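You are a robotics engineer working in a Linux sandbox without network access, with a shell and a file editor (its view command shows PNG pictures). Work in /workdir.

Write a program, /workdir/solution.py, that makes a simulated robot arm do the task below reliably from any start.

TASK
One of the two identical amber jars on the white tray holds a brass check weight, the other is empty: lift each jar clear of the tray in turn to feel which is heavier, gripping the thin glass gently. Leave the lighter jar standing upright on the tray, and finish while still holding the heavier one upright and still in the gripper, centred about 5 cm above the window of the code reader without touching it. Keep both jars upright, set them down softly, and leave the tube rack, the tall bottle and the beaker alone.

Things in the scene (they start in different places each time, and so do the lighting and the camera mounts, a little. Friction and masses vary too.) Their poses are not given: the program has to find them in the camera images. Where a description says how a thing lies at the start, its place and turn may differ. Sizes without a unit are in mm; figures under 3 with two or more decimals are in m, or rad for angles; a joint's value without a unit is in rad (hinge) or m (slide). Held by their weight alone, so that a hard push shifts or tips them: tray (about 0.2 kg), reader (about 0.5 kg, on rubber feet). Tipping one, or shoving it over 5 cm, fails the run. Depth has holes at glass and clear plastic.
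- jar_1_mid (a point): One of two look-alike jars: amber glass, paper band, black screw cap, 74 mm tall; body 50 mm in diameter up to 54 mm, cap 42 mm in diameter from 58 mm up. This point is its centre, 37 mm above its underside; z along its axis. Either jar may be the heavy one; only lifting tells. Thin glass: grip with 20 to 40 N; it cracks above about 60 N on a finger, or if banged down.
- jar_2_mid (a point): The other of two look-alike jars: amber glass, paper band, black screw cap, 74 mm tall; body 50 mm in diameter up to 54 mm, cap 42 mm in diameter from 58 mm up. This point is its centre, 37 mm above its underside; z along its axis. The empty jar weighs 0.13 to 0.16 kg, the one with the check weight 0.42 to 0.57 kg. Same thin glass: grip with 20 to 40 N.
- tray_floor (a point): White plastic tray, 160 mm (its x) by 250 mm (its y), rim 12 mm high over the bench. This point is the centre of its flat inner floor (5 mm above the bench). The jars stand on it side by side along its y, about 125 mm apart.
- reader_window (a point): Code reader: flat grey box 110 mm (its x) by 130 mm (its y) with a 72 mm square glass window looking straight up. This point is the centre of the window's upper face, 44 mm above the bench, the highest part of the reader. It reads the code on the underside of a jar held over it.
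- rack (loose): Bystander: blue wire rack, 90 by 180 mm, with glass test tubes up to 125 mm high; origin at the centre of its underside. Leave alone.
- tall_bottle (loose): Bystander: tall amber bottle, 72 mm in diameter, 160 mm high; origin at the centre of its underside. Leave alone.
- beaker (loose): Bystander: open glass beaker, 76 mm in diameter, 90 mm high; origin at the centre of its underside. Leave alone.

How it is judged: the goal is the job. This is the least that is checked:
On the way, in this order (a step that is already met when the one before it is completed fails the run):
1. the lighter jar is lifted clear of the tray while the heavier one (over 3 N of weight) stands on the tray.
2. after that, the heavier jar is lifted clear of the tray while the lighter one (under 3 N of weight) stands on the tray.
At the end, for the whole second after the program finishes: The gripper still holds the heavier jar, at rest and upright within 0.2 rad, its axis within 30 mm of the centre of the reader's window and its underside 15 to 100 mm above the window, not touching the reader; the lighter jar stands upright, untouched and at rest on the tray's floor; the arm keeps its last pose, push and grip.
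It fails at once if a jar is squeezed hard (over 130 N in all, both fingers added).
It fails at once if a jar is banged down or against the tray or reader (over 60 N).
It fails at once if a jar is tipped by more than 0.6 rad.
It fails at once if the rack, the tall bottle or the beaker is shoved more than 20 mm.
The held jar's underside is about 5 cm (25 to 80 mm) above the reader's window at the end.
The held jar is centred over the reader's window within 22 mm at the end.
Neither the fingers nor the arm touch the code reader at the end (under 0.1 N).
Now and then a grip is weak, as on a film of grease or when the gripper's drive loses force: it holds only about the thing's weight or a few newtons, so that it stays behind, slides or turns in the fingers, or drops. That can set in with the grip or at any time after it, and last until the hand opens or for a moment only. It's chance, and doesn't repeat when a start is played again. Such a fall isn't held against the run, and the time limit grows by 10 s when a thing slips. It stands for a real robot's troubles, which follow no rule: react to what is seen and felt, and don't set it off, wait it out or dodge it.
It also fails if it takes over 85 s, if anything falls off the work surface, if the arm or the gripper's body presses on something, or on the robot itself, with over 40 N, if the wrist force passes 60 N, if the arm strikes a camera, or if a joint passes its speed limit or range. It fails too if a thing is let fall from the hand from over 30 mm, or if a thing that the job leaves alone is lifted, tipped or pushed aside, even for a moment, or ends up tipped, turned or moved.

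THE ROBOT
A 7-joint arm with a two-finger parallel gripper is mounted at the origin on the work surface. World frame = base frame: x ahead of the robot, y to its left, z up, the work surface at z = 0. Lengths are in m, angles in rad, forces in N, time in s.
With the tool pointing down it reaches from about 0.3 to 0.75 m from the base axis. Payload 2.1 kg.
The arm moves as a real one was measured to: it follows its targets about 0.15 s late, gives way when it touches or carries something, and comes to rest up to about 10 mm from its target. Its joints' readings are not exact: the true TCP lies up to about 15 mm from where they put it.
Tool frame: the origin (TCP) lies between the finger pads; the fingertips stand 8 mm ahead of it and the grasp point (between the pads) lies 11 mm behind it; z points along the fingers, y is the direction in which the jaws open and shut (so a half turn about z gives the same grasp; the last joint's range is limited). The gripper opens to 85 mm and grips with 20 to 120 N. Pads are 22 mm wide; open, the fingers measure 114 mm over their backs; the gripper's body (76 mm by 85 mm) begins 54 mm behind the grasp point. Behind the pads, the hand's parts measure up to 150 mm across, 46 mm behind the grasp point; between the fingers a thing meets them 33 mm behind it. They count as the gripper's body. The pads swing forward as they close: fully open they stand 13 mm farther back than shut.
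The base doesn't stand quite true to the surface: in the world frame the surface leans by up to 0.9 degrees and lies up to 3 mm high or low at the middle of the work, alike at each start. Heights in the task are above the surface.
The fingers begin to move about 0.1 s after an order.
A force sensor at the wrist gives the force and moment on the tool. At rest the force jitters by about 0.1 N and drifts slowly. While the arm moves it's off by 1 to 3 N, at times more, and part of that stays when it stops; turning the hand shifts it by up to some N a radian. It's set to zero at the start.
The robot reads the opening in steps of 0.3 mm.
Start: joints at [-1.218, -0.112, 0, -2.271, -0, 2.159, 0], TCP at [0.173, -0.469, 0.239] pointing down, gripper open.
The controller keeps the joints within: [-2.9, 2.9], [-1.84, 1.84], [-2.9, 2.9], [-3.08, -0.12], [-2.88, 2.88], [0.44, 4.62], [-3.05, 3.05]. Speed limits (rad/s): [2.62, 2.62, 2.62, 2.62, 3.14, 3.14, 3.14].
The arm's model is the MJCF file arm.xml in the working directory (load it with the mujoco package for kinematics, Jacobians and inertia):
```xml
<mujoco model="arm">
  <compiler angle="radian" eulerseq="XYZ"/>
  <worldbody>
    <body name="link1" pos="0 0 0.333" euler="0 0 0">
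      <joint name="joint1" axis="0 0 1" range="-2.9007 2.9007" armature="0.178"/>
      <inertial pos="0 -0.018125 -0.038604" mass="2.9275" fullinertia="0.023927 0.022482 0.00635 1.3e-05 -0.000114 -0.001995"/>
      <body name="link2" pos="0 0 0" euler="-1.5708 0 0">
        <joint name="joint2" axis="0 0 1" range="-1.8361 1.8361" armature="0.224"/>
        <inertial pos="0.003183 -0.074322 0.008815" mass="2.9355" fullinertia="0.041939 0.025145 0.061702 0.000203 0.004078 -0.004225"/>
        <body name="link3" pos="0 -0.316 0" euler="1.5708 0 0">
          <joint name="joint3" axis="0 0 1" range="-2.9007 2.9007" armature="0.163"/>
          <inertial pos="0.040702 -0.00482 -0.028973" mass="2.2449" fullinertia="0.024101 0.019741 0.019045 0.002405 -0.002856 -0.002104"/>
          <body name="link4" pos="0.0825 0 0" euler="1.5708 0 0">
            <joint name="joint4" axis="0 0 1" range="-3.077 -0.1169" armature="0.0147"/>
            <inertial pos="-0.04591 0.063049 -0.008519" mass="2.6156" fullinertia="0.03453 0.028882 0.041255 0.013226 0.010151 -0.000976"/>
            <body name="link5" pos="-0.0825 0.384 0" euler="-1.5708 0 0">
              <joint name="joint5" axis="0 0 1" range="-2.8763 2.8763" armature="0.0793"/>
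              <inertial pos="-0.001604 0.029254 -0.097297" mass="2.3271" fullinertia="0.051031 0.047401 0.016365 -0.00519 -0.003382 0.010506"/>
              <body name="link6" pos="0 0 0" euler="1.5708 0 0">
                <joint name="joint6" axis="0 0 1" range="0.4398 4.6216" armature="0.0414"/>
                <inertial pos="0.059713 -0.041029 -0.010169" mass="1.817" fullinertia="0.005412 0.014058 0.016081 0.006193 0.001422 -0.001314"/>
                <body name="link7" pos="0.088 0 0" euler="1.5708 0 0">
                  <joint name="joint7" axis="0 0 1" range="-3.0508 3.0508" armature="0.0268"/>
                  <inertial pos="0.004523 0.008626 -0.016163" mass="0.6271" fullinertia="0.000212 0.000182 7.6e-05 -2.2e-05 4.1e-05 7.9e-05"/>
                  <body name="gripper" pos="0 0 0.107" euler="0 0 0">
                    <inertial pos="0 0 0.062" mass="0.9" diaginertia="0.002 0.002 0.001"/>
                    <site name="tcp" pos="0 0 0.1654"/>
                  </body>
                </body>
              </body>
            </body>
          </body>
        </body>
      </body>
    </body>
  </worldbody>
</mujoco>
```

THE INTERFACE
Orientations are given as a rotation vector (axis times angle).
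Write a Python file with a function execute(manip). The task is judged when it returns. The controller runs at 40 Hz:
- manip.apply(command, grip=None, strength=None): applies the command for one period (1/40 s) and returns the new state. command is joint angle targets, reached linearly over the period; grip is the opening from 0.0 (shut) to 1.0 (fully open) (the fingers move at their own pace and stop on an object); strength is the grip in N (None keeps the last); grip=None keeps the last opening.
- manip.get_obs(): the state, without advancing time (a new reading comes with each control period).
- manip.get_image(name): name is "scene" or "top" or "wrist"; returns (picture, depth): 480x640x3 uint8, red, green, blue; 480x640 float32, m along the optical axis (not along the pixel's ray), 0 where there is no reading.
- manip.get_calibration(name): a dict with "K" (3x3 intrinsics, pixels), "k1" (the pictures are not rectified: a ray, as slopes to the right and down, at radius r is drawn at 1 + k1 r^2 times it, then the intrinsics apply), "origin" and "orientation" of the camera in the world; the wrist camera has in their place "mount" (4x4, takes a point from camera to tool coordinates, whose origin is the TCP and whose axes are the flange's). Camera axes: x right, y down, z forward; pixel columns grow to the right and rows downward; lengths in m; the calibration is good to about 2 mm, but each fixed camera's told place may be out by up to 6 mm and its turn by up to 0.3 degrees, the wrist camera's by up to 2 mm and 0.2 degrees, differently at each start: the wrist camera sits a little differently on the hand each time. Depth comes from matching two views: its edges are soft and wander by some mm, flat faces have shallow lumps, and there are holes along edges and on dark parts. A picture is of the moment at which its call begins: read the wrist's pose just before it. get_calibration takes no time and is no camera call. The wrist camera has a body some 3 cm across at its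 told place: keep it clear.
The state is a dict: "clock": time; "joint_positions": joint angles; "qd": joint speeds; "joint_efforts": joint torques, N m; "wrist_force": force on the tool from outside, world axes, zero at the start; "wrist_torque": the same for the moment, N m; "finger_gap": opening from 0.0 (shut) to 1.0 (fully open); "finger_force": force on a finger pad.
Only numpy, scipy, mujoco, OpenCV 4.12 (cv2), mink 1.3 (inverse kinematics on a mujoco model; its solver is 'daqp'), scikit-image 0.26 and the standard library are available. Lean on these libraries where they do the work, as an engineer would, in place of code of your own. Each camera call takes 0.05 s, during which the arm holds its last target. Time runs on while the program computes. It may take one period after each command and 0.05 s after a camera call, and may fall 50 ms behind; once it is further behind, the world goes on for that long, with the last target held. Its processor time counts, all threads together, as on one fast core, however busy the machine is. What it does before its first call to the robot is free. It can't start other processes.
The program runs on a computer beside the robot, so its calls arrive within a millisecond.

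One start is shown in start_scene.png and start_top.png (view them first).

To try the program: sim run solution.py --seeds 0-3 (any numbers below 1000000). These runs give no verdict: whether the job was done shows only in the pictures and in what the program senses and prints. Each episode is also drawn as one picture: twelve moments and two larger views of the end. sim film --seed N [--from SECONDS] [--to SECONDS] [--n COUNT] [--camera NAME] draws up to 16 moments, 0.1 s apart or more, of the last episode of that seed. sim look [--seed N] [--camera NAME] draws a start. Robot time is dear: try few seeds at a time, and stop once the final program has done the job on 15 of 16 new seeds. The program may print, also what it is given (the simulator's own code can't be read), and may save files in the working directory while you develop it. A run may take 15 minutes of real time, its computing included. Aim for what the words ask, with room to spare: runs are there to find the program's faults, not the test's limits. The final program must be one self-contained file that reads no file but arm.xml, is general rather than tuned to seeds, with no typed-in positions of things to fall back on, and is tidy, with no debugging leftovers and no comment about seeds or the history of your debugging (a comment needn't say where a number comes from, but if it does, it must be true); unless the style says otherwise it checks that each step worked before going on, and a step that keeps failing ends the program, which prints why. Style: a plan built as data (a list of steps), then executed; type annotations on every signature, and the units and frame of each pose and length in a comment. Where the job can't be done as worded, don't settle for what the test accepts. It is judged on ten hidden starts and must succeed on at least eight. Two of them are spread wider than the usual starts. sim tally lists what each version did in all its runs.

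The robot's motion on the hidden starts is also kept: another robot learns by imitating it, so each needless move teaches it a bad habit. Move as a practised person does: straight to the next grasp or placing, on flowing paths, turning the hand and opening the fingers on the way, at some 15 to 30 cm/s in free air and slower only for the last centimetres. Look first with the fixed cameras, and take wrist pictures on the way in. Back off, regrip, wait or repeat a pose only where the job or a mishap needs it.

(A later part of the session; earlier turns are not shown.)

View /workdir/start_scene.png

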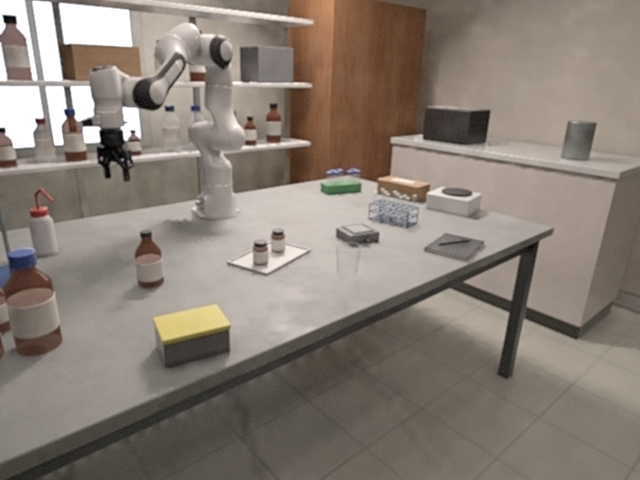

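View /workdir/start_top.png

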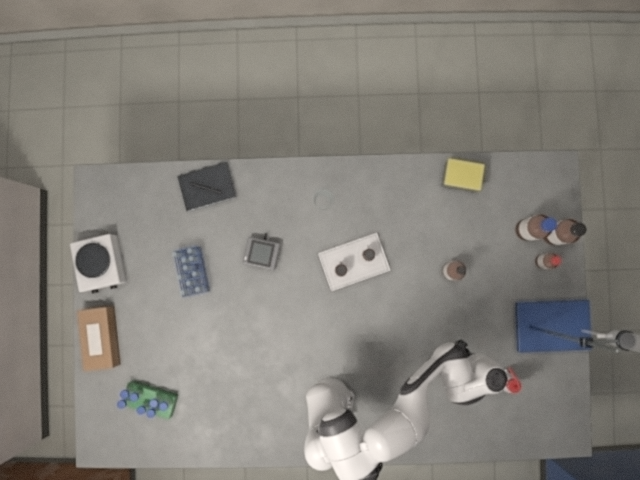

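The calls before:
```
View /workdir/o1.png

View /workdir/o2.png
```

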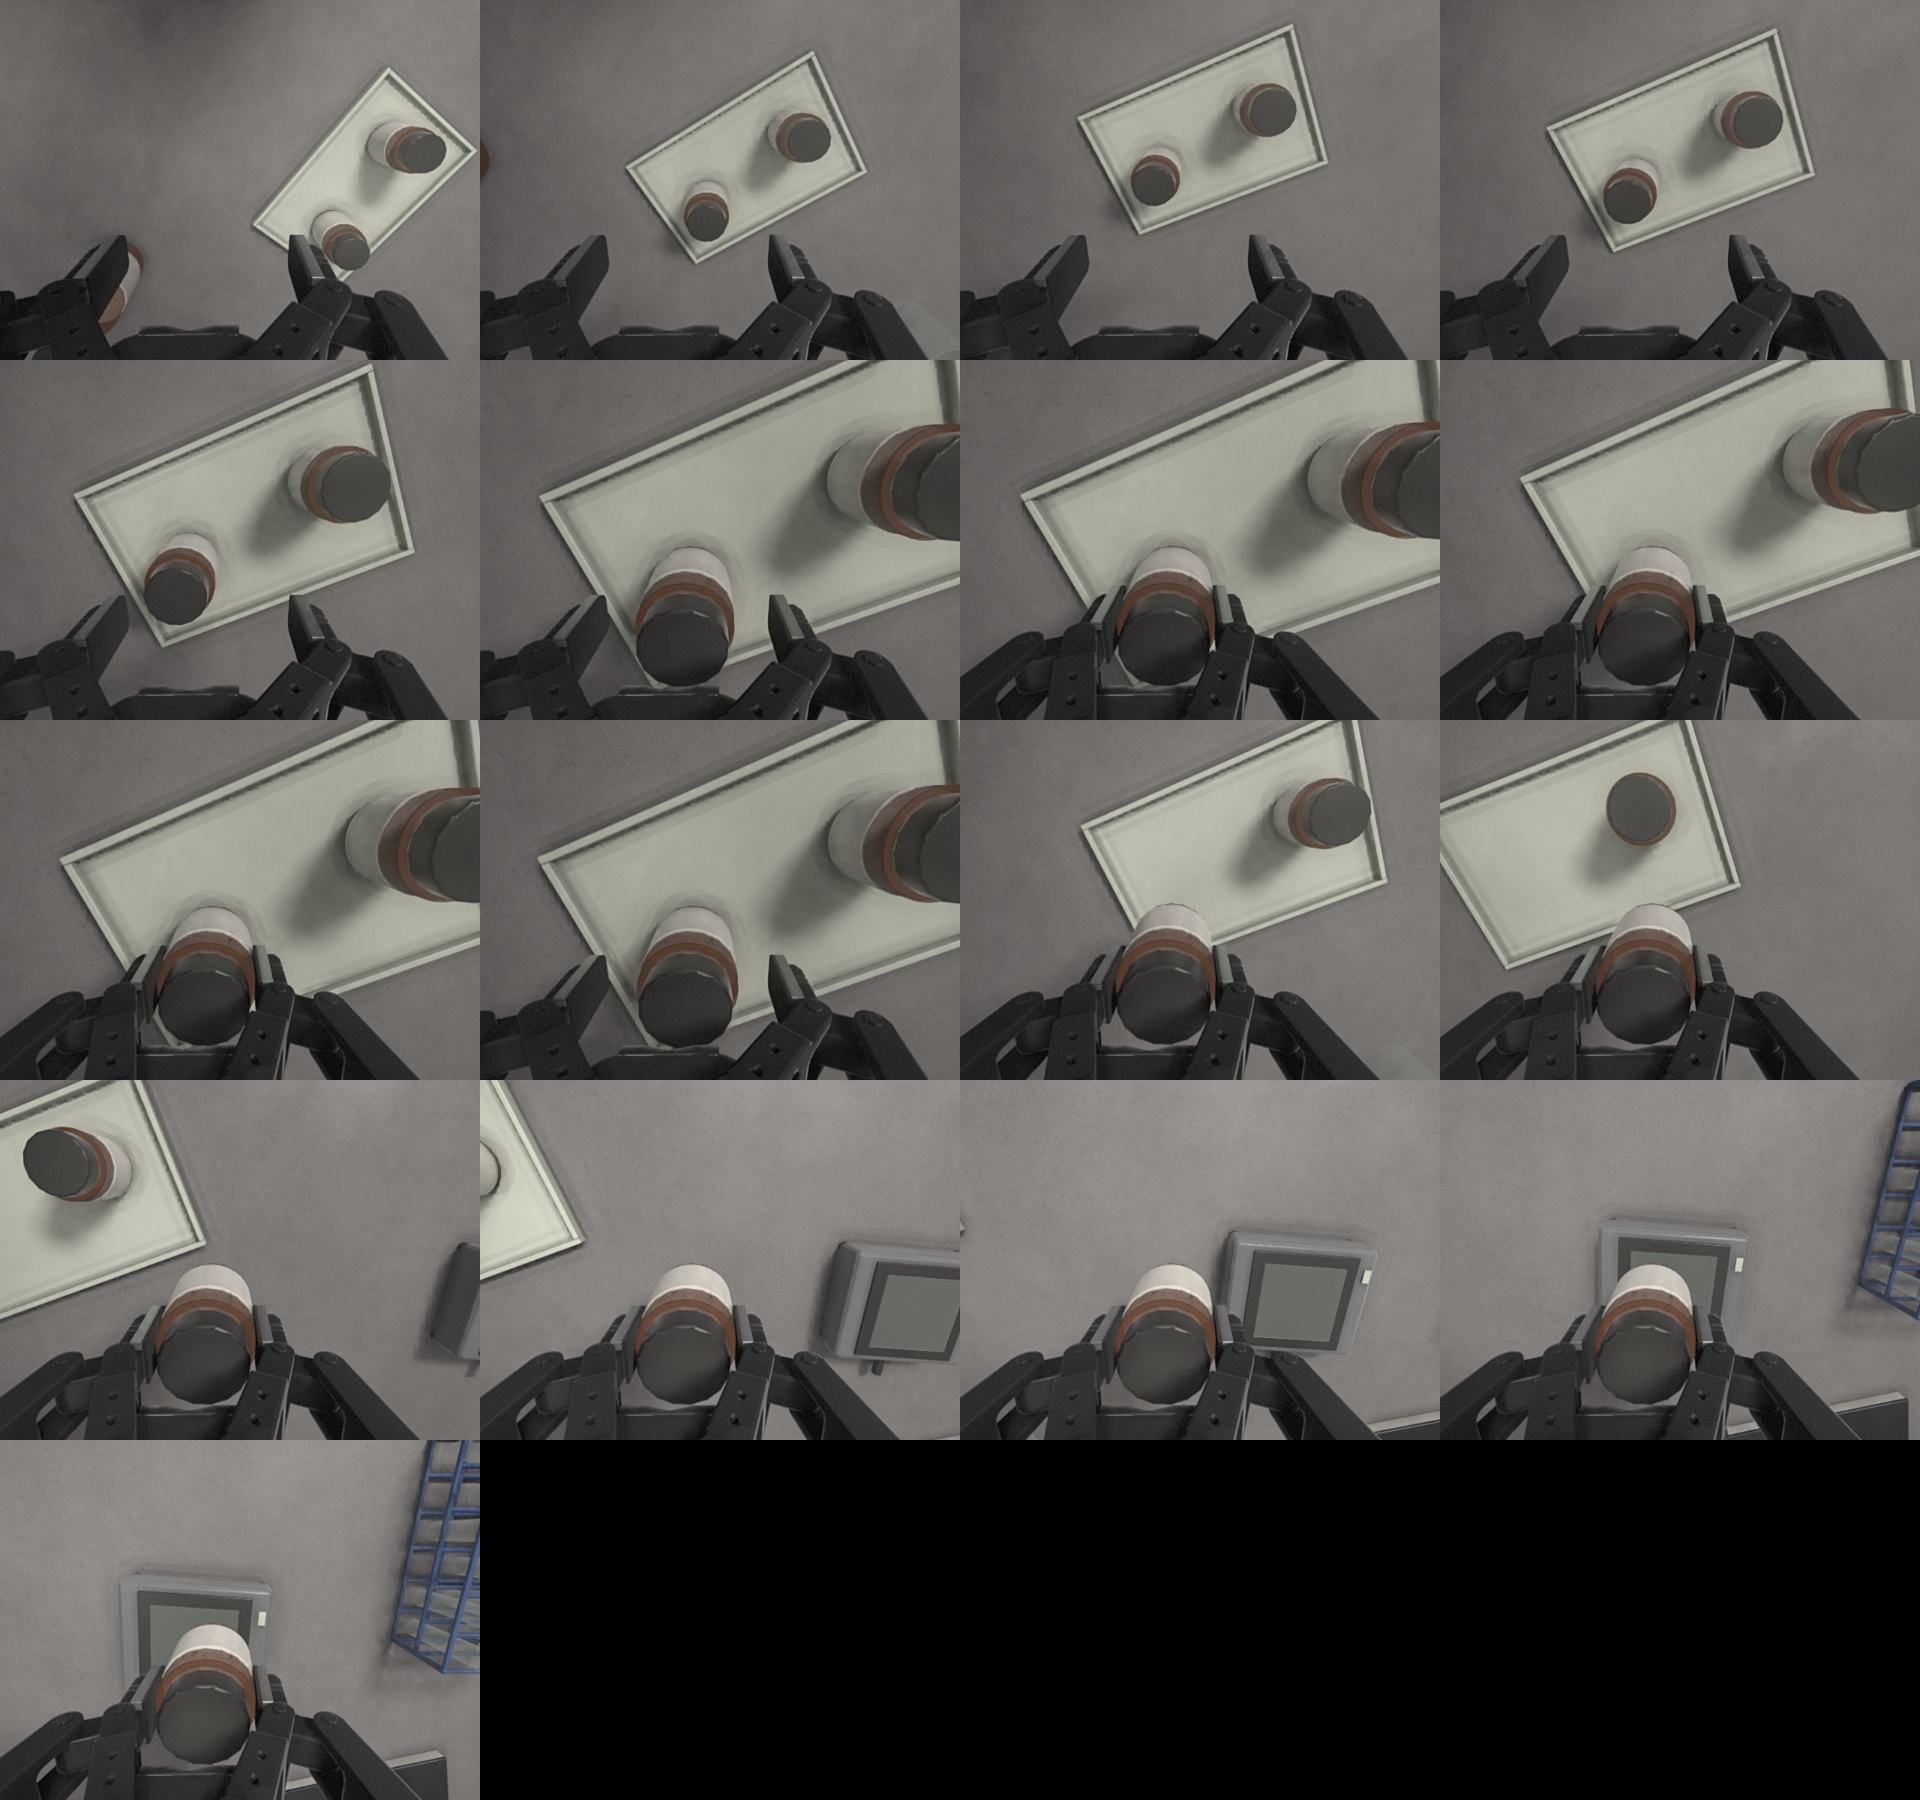

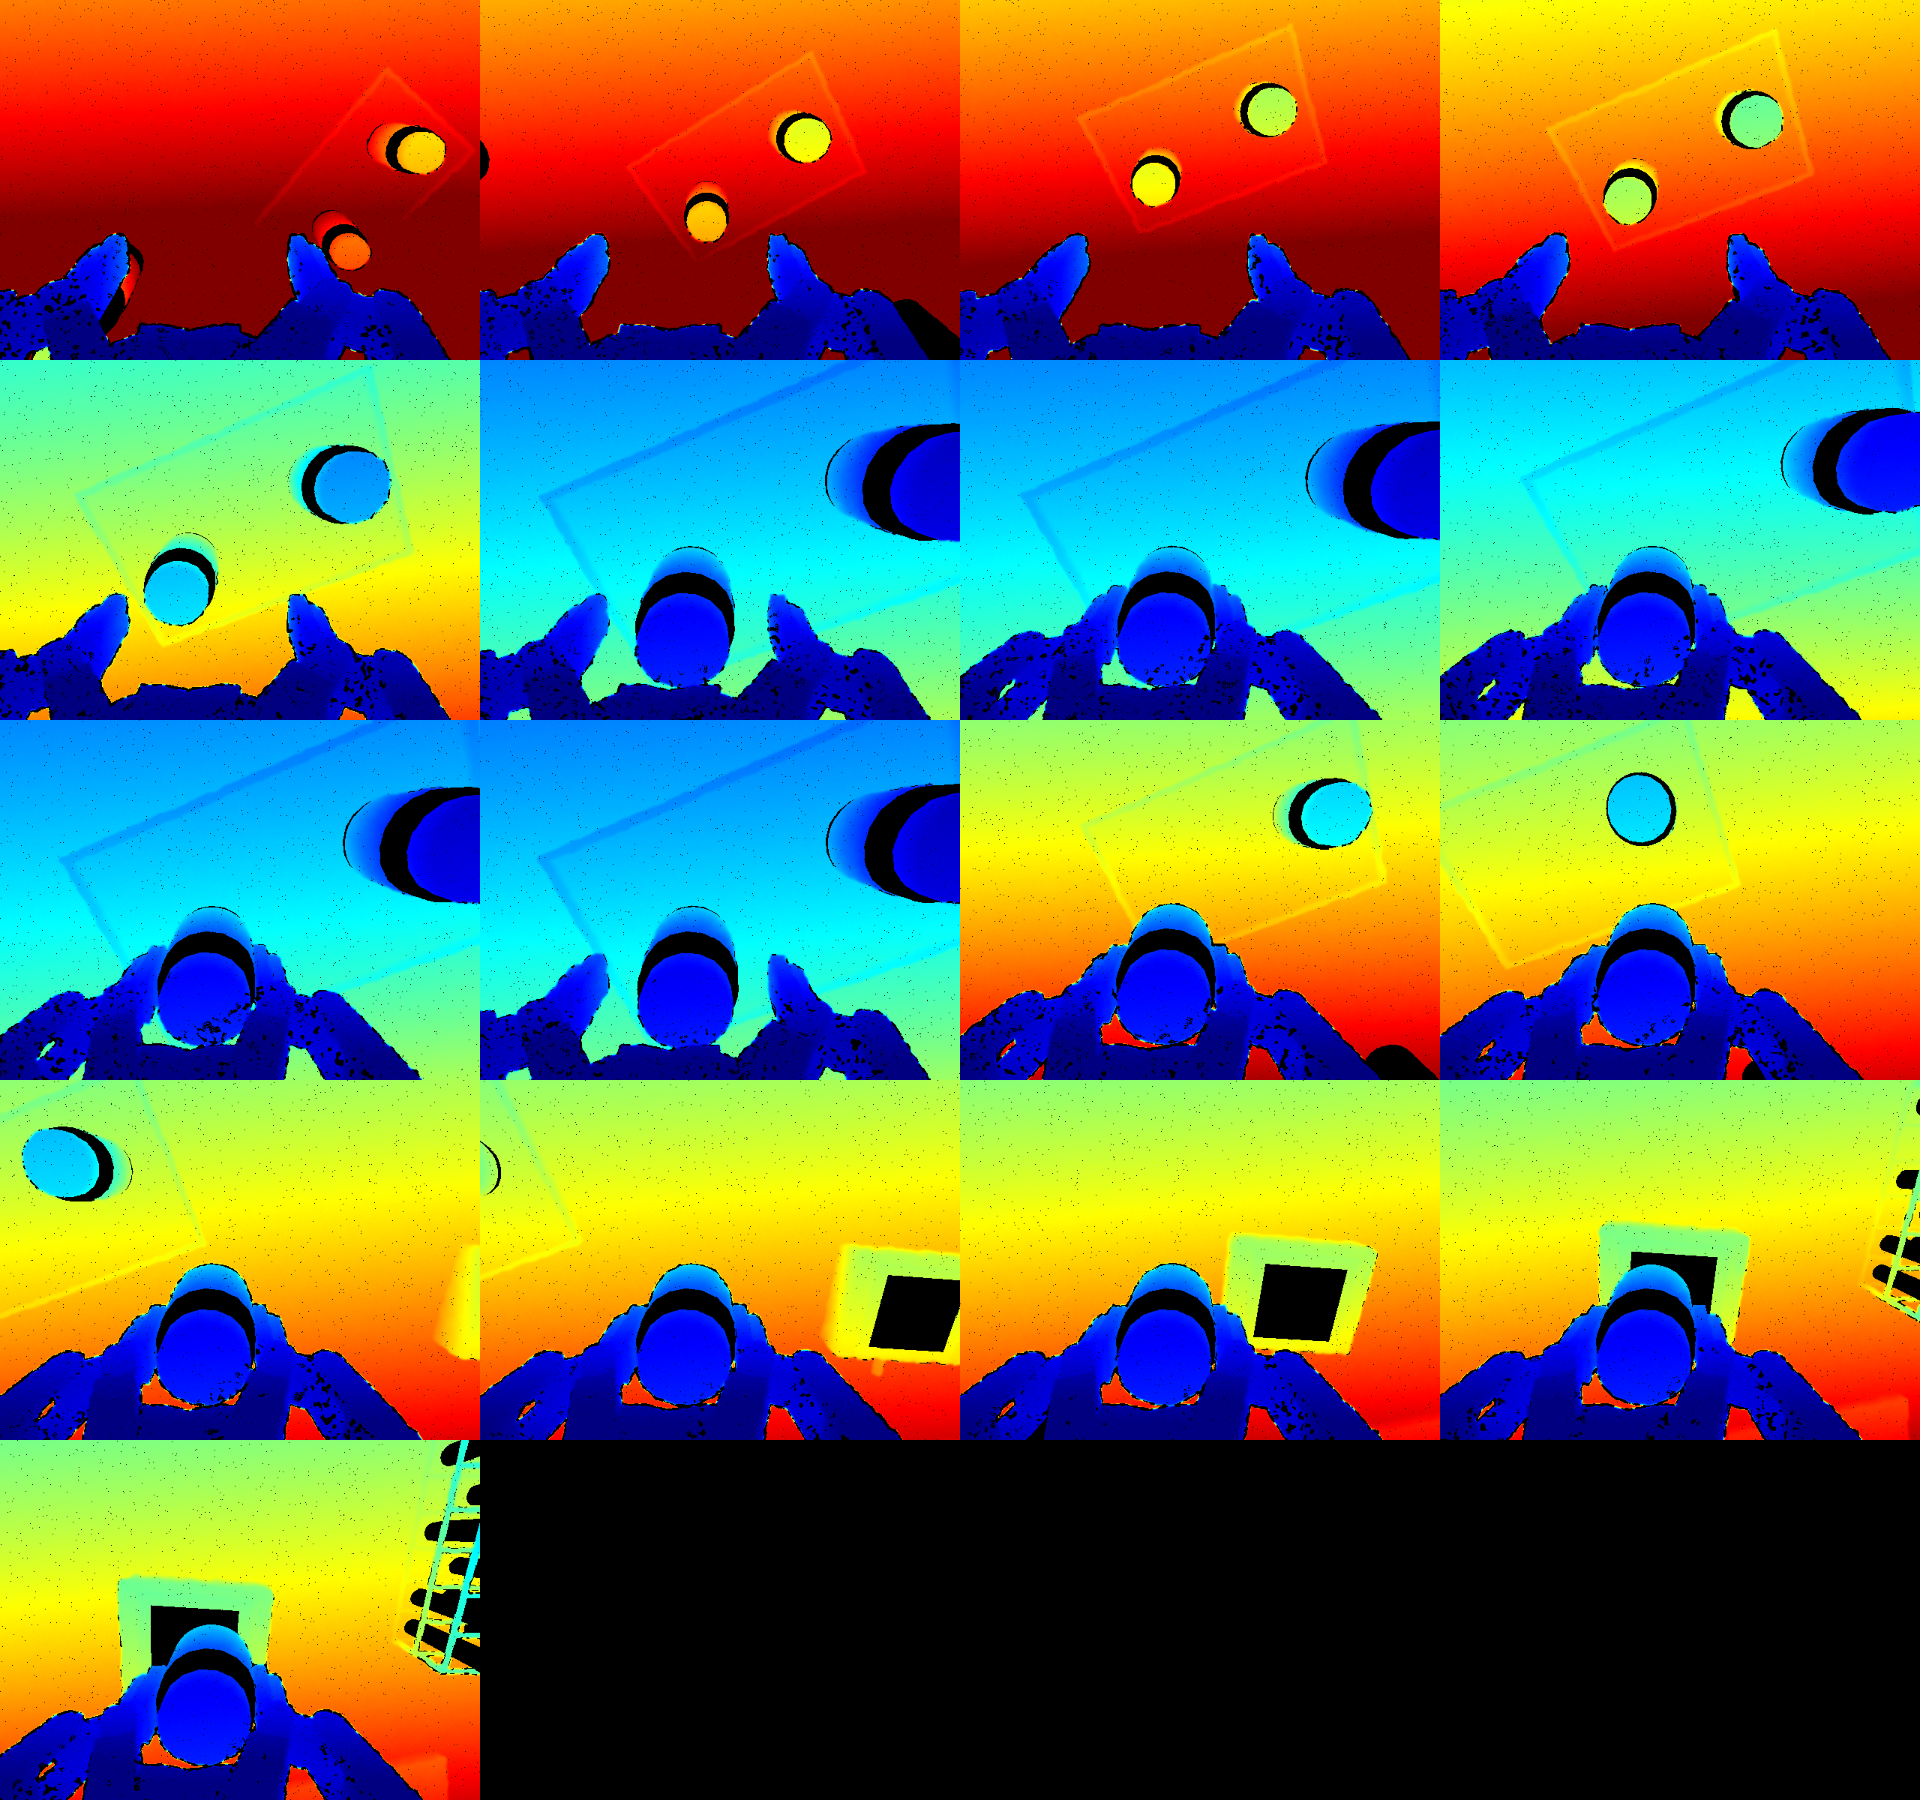

